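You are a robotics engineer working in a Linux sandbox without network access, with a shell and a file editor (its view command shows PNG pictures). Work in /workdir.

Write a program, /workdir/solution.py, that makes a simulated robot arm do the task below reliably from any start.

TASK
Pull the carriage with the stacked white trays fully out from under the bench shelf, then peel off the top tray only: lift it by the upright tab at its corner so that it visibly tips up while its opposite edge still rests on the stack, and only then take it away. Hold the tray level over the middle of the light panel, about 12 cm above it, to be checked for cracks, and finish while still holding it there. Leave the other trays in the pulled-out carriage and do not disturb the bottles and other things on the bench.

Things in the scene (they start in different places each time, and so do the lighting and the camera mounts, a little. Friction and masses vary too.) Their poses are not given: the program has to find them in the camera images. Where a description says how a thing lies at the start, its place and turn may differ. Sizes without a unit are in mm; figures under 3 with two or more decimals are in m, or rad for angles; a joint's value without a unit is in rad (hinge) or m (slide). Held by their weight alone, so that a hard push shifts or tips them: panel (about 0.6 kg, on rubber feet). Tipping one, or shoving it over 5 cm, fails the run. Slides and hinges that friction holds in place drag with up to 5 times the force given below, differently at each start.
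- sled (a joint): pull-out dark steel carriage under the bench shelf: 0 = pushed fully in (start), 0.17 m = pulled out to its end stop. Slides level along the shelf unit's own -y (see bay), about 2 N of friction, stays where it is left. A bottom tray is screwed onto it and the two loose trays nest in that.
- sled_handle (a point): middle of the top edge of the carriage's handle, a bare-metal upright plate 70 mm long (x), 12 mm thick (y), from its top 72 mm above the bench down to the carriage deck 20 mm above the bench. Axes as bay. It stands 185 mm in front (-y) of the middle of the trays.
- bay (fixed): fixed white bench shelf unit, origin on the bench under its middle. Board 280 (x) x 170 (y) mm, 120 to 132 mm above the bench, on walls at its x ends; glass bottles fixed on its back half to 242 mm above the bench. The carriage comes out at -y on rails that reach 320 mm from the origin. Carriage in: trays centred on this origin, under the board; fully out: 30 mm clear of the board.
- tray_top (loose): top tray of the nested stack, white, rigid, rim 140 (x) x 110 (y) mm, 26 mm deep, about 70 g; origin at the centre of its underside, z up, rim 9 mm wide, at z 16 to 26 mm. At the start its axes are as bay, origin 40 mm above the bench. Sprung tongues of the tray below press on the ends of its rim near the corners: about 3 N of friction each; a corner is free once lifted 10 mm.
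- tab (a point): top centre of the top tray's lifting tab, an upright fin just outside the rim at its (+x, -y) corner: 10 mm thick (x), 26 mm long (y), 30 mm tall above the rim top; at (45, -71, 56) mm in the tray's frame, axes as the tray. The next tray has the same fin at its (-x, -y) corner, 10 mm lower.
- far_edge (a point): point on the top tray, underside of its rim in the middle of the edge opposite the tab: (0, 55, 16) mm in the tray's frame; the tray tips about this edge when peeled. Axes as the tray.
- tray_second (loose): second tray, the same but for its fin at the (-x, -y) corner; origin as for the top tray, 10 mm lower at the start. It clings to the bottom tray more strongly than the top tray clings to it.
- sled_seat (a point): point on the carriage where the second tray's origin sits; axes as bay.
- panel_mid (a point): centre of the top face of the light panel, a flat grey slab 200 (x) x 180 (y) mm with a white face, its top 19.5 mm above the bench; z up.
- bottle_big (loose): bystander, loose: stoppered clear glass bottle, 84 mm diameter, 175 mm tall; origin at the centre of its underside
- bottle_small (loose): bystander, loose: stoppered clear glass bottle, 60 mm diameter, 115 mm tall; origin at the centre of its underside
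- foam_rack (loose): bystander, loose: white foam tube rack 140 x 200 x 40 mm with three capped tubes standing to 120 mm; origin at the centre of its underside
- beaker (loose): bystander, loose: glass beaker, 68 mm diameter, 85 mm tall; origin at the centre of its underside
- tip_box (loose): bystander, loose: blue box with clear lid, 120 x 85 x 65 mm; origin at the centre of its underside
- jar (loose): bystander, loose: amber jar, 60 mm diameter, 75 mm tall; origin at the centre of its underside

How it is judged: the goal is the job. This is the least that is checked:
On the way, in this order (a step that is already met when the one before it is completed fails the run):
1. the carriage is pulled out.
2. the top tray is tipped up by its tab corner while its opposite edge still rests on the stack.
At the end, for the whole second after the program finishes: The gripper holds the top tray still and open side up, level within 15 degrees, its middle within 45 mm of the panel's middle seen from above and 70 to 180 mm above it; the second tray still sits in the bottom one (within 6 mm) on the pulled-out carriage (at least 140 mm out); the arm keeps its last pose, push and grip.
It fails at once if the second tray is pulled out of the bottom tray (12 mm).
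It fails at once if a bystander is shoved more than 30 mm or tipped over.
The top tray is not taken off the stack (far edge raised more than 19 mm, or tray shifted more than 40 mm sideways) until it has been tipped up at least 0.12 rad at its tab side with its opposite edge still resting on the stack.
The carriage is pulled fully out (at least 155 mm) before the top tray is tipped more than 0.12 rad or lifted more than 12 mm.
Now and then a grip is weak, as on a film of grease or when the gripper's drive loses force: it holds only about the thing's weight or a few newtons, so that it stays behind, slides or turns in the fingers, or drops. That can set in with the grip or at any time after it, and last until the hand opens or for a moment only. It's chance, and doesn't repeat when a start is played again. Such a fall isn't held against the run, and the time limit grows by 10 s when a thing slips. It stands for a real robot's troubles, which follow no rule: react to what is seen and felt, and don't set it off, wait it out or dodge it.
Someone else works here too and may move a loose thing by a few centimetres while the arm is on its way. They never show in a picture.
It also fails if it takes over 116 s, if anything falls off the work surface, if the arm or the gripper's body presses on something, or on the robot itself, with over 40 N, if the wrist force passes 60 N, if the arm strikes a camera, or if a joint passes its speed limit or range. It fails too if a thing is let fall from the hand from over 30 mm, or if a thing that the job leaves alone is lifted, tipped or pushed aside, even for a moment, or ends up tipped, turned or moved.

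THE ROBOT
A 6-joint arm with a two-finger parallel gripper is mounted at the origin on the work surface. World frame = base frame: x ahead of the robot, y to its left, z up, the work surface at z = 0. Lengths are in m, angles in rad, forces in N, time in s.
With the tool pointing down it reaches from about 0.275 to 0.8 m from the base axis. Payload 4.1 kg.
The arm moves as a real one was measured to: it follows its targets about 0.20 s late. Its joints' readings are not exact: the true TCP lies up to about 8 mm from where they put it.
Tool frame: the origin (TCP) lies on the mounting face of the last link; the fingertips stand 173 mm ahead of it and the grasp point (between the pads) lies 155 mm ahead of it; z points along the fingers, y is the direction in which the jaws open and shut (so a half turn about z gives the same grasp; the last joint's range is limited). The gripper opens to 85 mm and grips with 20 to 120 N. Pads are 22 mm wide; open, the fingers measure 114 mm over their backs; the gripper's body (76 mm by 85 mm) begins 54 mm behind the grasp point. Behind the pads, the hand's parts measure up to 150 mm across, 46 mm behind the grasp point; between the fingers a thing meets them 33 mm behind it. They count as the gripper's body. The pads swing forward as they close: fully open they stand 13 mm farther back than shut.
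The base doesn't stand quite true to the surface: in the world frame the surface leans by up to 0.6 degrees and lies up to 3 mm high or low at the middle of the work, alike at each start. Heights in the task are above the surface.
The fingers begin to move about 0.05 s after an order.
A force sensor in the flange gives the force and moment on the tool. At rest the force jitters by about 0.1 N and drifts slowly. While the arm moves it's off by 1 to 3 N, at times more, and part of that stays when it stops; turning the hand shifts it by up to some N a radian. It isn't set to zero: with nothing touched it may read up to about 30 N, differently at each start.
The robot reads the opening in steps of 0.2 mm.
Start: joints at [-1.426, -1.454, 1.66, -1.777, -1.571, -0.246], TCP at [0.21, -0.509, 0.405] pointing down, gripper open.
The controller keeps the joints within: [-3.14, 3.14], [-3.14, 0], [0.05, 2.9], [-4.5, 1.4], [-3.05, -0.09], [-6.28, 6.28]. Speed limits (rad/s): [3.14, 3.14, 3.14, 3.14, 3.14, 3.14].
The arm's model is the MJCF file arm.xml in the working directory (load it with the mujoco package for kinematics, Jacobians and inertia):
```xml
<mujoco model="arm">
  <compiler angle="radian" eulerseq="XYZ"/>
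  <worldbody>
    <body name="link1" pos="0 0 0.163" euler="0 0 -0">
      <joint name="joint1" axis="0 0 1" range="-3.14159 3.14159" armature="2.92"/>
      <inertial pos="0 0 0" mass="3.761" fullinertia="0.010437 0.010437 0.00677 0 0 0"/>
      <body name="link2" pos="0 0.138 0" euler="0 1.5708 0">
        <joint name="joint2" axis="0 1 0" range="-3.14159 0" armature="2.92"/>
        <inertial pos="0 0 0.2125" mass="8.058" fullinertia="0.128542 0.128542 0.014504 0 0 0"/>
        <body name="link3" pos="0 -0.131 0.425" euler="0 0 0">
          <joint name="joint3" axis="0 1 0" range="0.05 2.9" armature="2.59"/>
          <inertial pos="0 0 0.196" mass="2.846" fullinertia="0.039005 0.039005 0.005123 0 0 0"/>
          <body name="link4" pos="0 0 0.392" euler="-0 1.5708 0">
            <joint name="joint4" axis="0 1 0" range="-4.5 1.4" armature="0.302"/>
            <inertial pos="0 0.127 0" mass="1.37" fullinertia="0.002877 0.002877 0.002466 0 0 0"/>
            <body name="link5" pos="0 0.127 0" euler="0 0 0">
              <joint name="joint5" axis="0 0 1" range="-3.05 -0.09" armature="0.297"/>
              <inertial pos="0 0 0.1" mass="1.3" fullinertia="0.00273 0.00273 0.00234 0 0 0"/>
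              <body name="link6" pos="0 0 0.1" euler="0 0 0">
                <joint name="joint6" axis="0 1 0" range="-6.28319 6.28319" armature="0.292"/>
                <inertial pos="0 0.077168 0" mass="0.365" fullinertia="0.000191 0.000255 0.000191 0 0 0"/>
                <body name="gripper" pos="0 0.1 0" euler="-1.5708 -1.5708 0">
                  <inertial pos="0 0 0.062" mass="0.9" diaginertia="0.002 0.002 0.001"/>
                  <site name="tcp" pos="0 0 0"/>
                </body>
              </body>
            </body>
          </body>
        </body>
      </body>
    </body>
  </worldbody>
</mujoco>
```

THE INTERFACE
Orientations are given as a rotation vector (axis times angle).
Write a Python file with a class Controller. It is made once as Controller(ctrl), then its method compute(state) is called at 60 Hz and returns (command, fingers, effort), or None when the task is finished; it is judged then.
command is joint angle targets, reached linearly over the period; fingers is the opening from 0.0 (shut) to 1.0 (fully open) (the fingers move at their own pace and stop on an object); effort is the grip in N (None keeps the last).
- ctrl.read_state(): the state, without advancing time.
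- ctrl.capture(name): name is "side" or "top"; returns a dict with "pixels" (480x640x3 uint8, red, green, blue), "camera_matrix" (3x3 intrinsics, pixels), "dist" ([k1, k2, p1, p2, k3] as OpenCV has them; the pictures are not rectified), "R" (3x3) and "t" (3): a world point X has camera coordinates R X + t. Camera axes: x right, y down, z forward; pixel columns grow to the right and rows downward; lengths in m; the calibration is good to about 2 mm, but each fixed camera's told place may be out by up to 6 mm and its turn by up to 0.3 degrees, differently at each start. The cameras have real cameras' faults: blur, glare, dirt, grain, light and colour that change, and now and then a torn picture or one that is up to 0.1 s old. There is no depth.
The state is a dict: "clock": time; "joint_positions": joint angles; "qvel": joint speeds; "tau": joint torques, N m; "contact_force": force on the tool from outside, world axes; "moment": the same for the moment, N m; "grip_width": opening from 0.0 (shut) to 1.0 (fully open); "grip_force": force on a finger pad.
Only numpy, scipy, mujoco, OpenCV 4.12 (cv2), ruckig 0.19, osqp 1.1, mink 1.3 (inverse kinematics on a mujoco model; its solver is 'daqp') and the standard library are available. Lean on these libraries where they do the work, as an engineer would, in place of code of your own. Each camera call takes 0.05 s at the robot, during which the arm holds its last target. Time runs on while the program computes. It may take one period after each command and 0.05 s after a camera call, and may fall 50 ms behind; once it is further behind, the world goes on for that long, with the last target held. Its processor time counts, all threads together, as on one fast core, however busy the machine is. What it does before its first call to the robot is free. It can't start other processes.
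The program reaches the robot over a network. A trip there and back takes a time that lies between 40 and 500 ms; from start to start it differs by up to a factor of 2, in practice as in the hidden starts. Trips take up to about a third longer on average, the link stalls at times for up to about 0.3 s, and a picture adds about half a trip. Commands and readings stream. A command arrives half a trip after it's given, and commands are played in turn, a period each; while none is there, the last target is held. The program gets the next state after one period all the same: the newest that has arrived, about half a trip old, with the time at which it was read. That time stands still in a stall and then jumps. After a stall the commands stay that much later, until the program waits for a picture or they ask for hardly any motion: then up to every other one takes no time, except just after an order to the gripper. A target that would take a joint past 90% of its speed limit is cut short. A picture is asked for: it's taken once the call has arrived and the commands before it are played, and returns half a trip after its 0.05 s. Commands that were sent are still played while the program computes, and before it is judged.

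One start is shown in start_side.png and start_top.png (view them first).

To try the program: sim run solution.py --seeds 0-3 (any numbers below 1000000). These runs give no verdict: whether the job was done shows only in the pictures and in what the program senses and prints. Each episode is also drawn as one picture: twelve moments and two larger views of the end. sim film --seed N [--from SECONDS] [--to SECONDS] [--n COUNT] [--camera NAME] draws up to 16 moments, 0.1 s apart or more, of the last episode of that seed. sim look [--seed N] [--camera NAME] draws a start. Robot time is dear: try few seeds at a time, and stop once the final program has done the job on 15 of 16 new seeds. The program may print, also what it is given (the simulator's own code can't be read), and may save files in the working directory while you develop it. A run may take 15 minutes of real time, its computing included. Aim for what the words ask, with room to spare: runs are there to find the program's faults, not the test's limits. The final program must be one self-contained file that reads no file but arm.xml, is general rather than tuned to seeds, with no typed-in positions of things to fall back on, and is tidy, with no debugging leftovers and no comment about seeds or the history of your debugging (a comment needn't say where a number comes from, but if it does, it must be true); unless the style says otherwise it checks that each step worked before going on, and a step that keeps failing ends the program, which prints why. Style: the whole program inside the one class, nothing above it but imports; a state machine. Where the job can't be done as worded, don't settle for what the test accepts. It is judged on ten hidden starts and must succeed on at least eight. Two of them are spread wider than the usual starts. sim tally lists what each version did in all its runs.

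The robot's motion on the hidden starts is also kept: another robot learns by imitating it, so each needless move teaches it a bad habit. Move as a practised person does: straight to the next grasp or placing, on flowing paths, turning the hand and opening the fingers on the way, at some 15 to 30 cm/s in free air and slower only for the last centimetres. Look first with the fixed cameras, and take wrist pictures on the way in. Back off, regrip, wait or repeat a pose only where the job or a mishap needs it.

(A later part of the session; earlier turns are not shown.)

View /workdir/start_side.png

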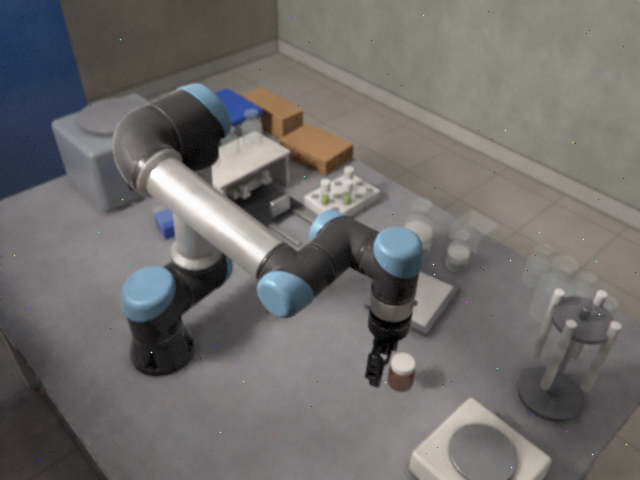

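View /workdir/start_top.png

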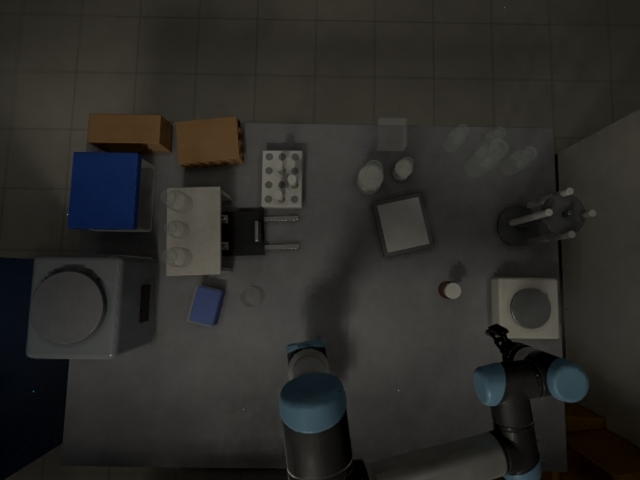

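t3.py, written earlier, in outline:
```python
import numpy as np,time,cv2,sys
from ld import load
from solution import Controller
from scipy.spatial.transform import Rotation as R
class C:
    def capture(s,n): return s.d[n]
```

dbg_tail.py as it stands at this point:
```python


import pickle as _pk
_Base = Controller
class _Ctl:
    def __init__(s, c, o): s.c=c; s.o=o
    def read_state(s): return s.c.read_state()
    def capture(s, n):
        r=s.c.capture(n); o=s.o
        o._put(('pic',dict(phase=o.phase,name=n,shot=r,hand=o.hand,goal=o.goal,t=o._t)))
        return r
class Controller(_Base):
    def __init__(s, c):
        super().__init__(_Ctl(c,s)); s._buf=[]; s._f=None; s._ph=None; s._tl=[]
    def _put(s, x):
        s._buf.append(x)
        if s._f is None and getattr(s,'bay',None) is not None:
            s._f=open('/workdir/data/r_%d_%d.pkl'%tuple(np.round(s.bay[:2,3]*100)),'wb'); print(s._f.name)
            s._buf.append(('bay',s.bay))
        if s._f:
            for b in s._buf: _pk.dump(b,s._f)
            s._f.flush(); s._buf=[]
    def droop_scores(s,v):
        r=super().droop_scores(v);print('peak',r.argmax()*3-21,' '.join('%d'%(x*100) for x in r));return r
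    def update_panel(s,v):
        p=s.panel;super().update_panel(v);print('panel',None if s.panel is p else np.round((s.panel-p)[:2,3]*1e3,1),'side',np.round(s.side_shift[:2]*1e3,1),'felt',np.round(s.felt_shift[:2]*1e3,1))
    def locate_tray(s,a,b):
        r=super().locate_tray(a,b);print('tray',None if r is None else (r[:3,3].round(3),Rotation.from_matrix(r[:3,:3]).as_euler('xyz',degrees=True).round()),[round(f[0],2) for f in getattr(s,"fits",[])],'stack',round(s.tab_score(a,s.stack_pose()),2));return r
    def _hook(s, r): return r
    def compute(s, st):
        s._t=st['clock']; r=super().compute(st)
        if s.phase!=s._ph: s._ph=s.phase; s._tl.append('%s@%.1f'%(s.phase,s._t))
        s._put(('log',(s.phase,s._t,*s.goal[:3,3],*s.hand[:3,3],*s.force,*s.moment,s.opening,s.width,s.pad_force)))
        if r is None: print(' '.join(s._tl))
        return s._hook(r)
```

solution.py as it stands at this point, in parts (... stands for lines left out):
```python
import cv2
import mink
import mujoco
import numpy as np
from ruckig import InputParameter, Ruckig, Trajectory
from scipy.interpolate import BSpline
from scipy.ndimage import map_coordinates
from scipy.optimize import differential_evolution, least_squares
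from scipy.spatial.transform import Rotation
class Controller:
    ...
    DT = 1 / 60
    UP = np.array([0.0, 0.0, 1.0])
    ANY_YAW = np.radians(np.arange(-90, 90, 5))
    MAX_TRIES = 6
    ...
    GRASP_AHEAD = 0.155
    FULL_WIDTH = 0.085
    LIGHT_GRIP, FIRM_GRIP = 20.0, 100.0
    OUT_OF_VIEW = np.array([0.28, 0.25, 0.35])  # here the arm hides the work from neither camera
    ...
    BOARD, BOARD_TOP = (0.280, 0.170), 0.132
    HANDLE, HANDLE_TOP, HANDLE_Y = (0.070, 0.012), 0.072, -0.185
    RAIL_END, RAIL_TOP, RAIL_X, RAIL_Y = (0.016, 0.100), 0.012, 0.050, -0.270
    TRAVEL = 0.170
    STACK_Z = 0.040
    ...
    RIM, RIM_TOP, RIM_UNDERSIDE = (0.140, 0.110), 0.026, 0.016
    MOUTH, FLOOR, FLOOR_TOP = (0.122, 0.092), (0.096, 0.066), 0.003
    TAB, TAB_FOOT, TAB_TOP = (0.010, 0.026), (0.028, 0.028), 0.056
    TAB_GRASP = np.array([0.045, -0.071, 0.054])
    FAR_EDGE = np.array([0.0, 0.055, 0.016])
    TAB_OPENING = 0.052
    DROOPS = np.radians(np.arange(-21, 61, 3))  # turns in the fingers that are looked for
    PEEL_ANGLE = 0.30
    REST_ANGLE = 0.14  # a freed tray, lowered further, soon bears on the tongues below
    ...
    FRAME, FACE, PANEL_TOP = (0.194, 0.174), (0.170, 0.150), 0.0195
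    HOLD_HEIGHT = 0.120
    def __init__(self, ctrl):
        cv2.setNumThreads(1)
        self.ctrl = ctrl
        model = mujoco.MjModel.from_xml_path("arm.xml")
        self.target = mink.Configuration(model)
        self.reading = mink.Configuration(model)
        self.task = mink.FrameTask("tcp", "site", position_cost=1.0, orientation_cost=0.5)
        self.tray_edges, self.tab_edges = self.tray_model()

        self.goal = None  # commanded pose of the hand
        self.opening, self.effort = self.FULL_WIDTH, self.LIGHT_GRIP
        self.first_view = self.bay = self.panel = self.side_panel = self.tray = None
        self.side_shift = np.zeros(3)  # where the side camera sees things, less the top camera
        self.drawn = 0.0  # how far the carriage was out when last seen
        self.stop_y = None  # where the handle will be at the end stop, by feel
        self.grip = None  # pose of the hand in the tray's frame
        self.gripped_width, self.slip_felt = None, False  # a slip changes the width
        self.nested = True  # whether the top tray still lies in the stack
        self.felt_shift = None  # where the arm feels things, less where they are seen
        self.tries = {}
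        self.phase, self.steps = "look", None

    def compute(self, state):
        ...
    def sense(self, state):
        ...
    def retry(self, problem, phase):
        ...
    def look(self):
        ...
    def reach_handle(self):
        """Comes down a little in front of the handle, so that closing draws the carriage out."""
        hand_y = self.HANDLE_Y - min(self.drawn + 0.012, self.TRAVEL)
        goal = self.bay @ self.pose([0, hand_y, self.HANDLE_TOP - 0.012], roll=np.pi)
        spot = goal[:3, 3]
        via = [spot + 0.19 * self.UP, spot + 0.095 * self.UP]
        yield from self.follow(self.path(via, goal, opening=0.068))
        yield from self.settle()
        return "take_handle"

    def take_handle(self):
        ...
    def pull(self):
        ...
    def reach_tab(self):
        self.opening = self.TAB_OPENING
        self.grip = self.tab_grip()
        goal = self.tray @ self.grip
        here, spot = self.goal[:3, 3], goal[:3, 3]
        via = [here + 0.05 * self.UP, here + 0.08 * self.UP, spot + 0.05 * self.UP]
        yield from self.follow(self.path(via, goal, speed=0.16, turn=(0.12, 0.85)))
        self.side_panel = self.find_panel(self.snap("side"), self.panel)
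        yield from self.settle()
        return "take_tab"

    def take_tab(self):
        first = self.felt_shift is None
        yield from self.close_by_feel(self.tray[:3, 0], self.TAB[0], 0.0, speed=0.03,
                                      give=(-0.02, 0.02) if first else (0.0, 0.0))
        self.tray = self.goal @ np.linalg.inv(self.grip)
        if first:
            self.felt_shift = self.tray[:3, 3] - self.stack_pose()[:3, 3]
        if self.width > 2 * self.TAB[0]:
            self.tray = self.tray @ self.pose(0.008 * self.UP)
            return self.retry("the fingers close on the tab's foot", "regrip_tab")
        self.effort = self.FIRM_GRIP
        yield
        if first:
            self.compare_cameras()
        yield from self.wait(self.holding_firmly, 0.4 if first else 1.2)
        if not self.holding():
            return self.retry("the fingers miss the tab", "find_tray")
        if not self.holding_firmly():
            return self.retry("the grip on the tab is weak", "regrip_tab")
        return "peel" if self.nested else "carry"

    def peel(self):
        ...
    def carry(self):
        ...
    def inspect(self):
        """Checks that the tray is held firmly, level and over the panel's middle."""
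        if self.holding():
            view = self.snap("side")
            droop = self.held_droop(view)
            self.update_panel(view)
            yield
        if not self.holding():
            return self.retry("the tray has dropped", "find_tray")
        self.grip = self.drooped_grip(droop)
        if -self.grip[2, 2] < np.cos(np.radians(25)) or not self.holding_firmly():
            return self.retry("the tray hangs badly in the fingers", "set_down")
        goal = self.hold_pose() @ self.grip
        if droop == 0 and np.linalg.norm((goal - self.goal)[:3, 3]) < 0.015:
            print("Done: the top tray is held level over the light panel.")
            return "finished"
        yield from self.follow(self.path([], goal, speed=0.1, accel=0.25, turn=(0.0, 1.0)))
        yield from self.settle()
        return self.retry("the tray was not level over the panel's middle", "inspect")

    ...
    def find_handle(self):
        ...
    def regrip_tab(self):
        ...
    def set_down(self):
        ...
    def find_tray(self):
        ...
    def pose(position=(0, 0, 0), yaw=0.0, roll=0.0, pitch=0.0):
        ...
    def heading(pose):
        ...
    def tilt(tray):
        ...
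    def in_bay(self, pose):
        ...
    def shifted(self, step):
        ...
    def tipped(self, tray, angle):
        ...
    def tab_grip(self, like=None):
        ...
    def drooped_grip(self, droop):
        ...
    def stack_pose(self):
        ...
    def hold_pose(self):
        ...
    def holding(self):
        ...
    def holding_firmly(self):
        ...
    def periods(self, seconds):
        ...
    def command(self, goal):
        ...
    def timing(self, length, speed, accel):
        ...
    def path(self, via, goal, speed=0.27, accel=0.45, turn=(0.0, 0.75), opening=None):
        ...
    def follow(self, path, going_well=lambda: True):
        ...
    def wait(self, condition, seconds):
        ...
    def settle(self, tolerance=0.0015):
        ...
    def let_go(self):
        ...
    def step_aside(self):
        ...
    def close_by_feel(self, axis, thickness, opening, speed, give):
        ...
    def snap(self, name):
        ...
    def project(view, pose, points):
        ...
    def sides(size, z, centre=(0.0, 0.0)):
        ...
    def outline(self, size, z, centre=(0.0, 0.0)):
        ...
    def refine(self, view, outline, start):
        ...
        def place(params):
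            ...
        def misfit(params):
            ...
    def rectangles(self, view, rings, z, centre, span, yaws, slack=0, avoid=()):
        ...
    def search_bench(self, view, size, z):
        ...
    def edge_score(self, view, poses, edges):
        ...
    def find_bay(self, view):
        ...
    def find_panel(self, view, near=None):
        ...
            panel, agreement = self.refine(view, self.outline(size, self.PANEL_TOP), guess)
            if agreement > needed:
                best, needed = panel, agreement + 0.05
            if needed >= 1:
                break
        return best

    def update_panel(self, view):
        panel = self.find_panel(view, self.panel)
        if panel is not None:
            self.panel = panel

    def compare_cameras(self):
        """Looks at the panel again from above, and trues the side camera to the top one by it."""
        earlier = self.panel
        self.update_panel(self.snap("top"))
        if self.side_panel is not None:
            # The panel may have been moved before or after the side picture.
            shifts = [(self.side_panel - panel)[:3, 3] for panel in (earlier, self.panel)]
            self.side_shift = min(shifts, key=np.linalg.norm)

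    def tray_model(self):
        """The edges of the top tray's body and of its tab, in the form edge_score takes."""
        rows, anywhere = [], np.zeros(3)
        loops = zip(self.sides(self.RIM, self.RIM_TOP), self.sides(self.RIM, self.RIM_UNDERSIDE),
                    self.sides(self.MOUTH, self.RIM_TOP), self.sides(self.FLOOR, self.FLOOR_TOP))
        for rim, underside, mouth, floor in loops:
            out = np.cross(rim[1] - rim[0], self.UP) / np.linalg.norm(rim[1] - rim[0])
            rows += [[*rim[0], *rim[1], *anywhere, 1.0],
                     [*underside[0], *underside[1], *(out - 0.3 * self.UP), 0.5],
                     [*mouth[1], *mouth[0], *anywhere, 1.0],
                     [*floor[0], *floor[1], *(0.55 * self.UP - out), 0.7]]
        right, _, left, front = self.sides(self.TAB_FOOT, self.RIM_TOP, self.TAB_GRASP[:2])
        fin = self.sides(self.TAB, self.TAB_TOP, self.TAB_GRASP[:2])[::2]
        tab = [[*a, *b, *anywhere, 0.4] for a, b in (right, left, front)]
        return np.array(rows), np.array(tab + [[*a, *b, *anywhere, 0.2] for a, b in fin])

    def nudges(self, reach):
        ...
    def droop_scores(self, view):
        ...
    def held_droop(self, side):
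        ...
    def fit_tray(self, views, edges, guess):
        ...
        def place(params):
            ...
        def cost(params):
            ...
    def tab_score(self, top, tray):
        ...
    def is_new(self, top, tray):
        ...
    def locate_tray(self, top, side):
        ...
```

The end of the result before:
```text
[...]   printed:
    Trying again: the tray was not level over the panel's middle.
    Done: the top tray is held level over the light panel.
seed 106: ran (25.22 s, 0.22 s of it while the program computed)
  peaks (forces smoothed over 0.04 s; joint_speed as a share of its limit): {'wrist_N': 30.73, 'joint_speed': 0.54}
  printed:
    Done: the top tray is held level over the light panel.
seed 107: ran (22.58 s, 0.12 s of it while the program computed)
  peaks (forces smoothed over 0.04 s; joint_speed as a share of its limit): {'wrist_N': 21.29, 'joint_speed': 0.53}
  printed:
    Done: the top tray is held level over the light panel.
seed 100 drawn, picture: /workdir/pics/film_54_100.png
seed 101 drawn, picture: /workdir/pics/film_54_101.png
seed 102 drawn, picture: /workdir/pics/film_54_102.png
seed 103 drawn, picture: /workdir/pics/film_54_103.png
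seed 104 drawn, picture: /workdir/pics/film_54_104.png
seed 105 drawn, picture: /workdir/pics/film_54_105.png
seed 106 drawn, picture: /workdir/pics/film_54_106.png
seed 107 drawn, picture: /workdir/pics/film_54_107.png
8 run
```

```bash
cd /workdir; cat > ends.py <<'E'
import sys,glob,cv2,numpy as np
T=[]
for s in sys.argv[1:]:
    im=cv2.imread(sorted(glob.glob(f'pics/film_*_{s}.png'))[-1])[675:]
    t=np.hstack([im[100:330,160:490],im[110:400,780:1110][:290][30:260]]) if 0 else np.hstack([im[80:350,160:500],im[110:380,780:1110]])
    t=cv2.resize(t,None,fx=1.45,fy=1.45,interpolation=2);cv2.putText(t,s,(5,22),0,.8,(0,255,255),2);T.append(t)
cv2.imwrite('o.png',np.vstack([np.hstack(T[i:i+2]) for i in range(0,len(T),2)]))
E
python ends.py 100 101 102 103 104 105 106 107
```

View /workdir/o.png

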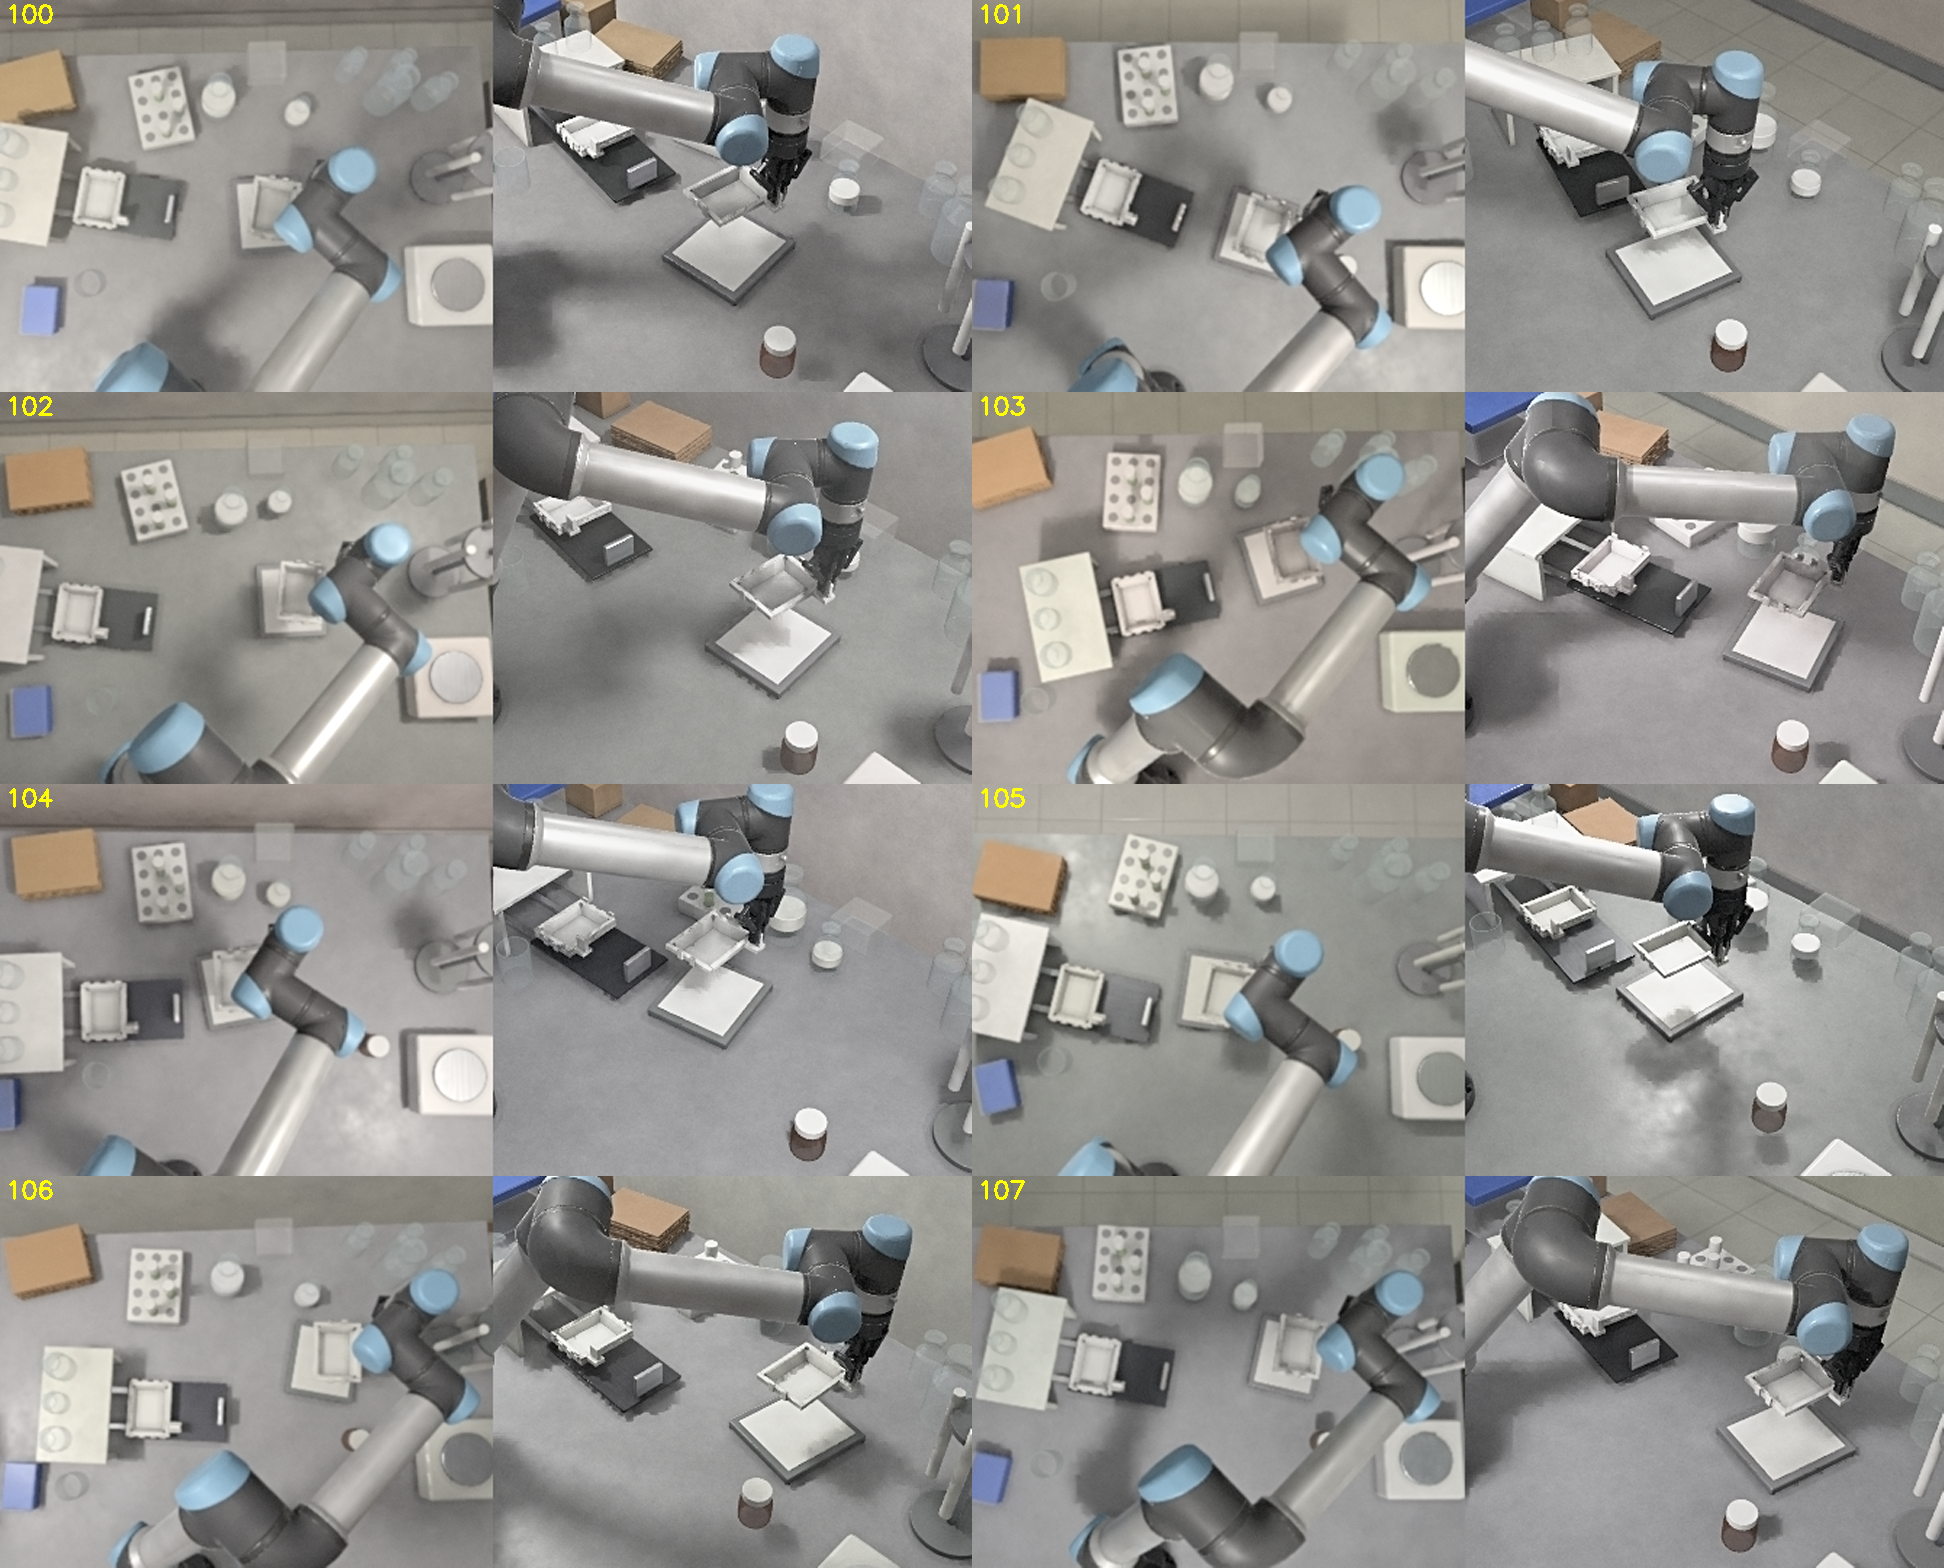

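```bash
cd /workdir; rm -f data/r_*; cat solution.py dbg_tail.py > dev.py; sim run dev.py --seeds 105 | grep -v drawn; cat > t11.py <<'E'
from t3 import *
d=load(sys.argv[1]);k.bay=d['bay'][0];T=[]
for p in d['pic']:
    c.d={p['name']:p['shot']};v=k.snap(p['name'])
    if p['phase']=='look': pan=k.find_panel(v)
    o=[]
    for sz in (k.FACE,k.FRAME):
        g=k.rectangles(v,[(sz,1)],k.PANEL_TOP,pan[:2,3],.36,k.heading(pan)+np.radians(np.arange(-28,29,4)))
        q,a=k.refine(v,k.outline(sz,k.PANEL_TOP),g);o+=[(q-pan)[:2,3],round(a,2)]
    print(p['phase'],p['name'],*o)
    u=k.project(v,pan,np.array([[0,0,.05]]))[0];im=cv2.getRectSubPix(v['grey'],(140,140),tuple(u));T.append(cv2.resize(im*255/im.max(),None,fx=2.8,fy=2.8))
cv2.imwrite('o.png',np.hstack(T).astype(np.uint8))
E
python t11.py data/r_*
```

View /workdir/o.png

```text
seed 105: ran (25.37 s, 0.13 s of it while the program computed)
  peaks (forces smoothed over 0.04 s; joint_speed as a share of its limit): {'wrist_N': 26.04, 'joint_speed': 0.54}; upsets: ['panel was moved 29 mm at 8.5 s']
  printed:
    /workdir/data/r_53_38.pkl
    panel [22.2 18.9] side [0. 0.] felt [-1.3 -6. ]
    peak 3 11 12 13 13 13 15 23 31 33 32 30 25 22 23 21 20 19 21 23 22 25 29 31 29 26 19 17 17
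    panel [-22.3 -18.5] side [ 7.4 -1.7] felt [-1.3 -6. ]
    Trying again: the tray was not level over the panel's middle.
    peak 6 11 12 13 14 14 14 21 28 30 32 29 24 19 19 18 17 16 18 21 20 21 24 26 24 24 18 16 16
    panel [8.  6.5] side [ 7.4 -1.7] felt [-1.3 -6. ]
    Done: the top tray is held level over the light panel.
    look@0.0 reach_handle@0.0 take_handle@5.1 pull@6.6 reach_tab@10.2 take_tab@13.2 peel@15.8 carry@17.5 inspect@20.9 finished@23.7
1 run
look top [-0.  0.] 1.0 [-0.004 -0.006] 0.7
reach_tab side [0.01  0.002] 0.49 [ 0.007 -0.002] 0.93
take_tab top [0.022 0.019] 1.0 [0.015 0.014] 0.92
inspect side [ 0.013 -0.01 ] 0.78 [ 0.007 -0.001] 0.83
inspect side [ 0.003 -0.005] 0.5 [ 0.007 -0.001] 0.73
```

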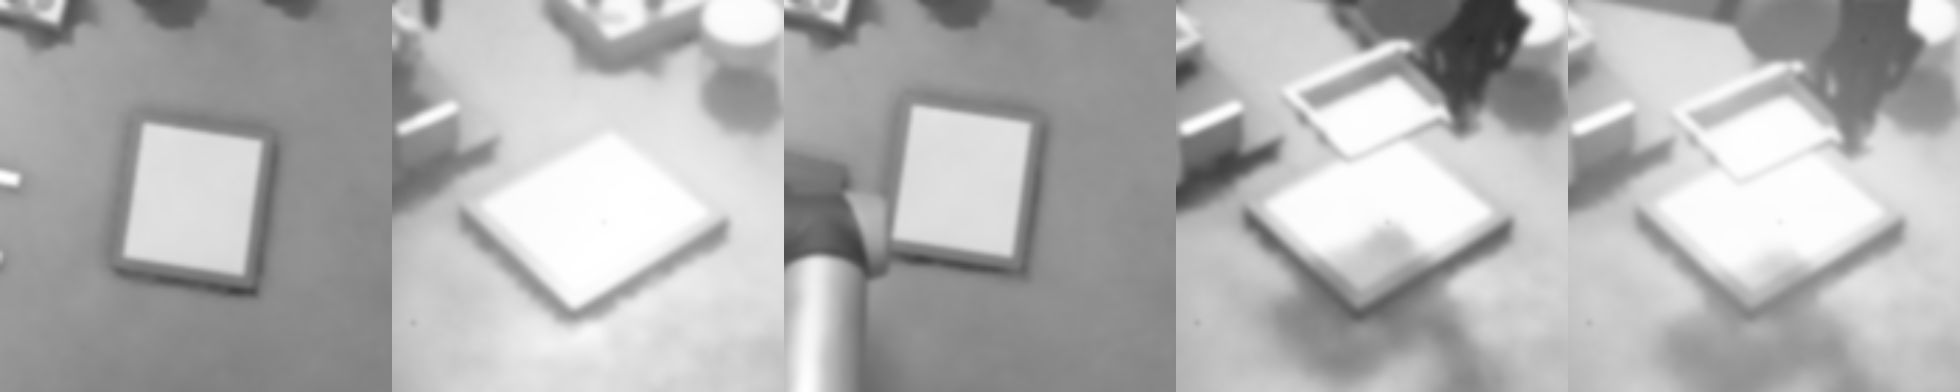

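```bash
cd /workdir; python - <<'E'
s=open('solution.py').read()
def rep(a,b):
    global s
    assert s.count(a)==1,a
    s=s.replace(a,b)
rep("self.first_view = self.bay = self.panel = self.side_panel = self.tray","self.first_view = self.bay = self.panel = self.tray")
rep("""        self.side_panel = self.find_panel(self.snap("side"), self.panel)
""","")
rep("""goal, opening=0.068))
""","""goal, opening=0.068))
        self.compare_cameras()
""")
rep("""        if first:
            self.compare_cameras()
""","""        if first:  # while the grip tightens
            self.update_panel(self.snap("side"))
""")
i=s.index("    def update_panel");j=s.index("    def tray_model")
s=s[:i]+'''    def update_panel(self, view):
        """Takes note if someone has moved the panel."""
        panel = self.find_panel(view, self.panel)
        if panel is not None and np.linalg.norm((panel - self.panel)[:3, 3]) > 0.013:
            self.panel = panel

    def compare_cameras(self):
        """Trues the side camera to the top one, by the panel as both see it at the same time."""
        top, side = self.snap("top"), self.snap("side")
        self.update_panel(top)
        from_side = self.find_panel(side, self.panel)
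        if from_side is not None:
            self.side_shift += (from_side - self.panel)[:3, 3]

'''+s[j:]
rep("[:3, 3]) < 0.015:","[:3, 3]) < 0.01:")
open('solution.py','w').write(s)
s=open('dbg_tail.py').read()
s=s.replace(",'felt',np.round(s.felt_shift[:2]*1e3,1))",",'felt',s.felt_shift)")
open('dbg_tail.py','w').write(s)
E
rm -f data/r_*; cat solution.py dbg_tail.py > dev.py; sim run dev.py --seeds 105 | grep -v drawn; python t11.py data/r_*;  sim run solution.py --seeds 200-207 | grep -v drawn; python ends.py 200 201 202 203 204 205 206 207
```

View /workdir/o.png

```text
seed 105: ran (23.87 s, 0.15 s of it while the program computed)
  peaks (forces smoothed over 0.04 s; joint_speed as a share of its limit): {'wrist_N': 27.55, 'joint_speed': 0.55}; upsets: ['panel was moved 29 mm at 9.2 s']
  printed:
    /workdir/data/r_53_38.pkl
    panel None side [0. 0.] felt None
    panel [22.  18.6] side [-14.7 -20.3] felt [-1.28407700e-03 -5.97285803e-03  6.93889390e-18]
    peak 0 13 16 20 22 28 33 32 34 30 24 23 23 22 19 19 19 19 21 19 17 17 15 13 14 14 12 10 9
    panel None side [-14.7 -20.3] felt [-1.28407700e-03 -5.97285803e-03  6.93889390e-18]
    Done: the top tray is held level over the light panel.
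    look@0.0 reach_handle@0.0 take_handle@5.8 pull@7.3 reach_tab@11.0 take_tab@13.8 peel@16.3 carry@18.0 inspect@21.5 finished@22.2
1 run
look top [-0.  0.] 1.0 [-0.004 -0.006] 0.7
reach_handle top [-0.  0.] 1.0 [-0.007 -0.005] 0.93
reach_handle side [-0.011 -0.017] 0.39 [-0.015 -0.02 ] 0.9
take_tab side [ 0.009 -0.006] 0.49 [ 0.007 -0.002] 0.93
inspect side [ 0.009 -0.006] 0.5 [ 0.007 -0.001] 0.84
seed 200: ran (23.44 s, 0.15 s of it while the program computed)
  peaks (forces smoothed over 0.04 s; joint_speed as a share of its limit): {'wrist_N': 24.54, 'joint_speed': 0.53}
  printed:
    Done: the top tray is held level over the light panel.
seed 201: ran (28.26 s, 0.15 s of it while the program computed)
  peaks (forces smoothed over 0.04 s; joint_speed as a share of its limit): {'wrist_N': 26.12, 'joint_speed': 0.54}
  printed:
    Done: the top tray is held level over the light panel.
seed 202: ran (23.46 s, 0.17 s of it while the program computed)
  peaks (forces smoothed over 0.04 s; joint_speed as a share of its limit): {'wrist_N': 24.96, 'joint_speed': 0.55}
  printed:
    Done: the top tray is held level over the light panel.
seed 203: ran (23.32 s, 0.14 s of it while the program computed)
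  peaks (forces smoothed over 0.04 s; joint_speed as a share of its limit): {'wrist_N': 26.54, 'joint_speed': 0.55}
  printed:
    Done: the top tray is held level over the light panel.
seed 204: ran (23.68 s, 0.15 s of it while the program computed)
  peaks (forces smoothed over 0.04 s; joint_speed as a share of its limit): {'wrist_N': 20.75, 'joint_speed': 0.55}
  printed:
    Done: the top tray is held level over the light panel.
seed 205: ran (26.88 s, 0.16 s of it while the program computed)
  peaks (forces smoothed over 0.04 s; joint_speed as a share of its limit): {'wrist_N': 31.48, 'joint_speed': 0.57}; upsets: ['panel was moved 21 mm at 21.1 s']
  printed:
    Trying again: the tray was not level over the panel's middle.
    Done: the top tray is held level over the light panel.
seed 206: ran (23.14 s, 0.18 s of it while the program computed)
  peaks (forces smoothed over 0.04 s; joint_speed as a share of its limit): {'wrist_N': 25.14, 'joint_speed': 0.54}
  printed:
    Done: the top tray is held level over the light panel.
seed 207: ran (23.07 s, 0.14 s of it while the program computed)
  peaks (forces smoothed over 0.04 s; joint_speed as a share of its limit): {'wrist_N': 31.51, 'joint_speed': 0.54}; upsets: ['panel was moved 16 mm at 2.4 s']
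  printed:
    Done: the top tray is held level over the light panel.
8 run
```

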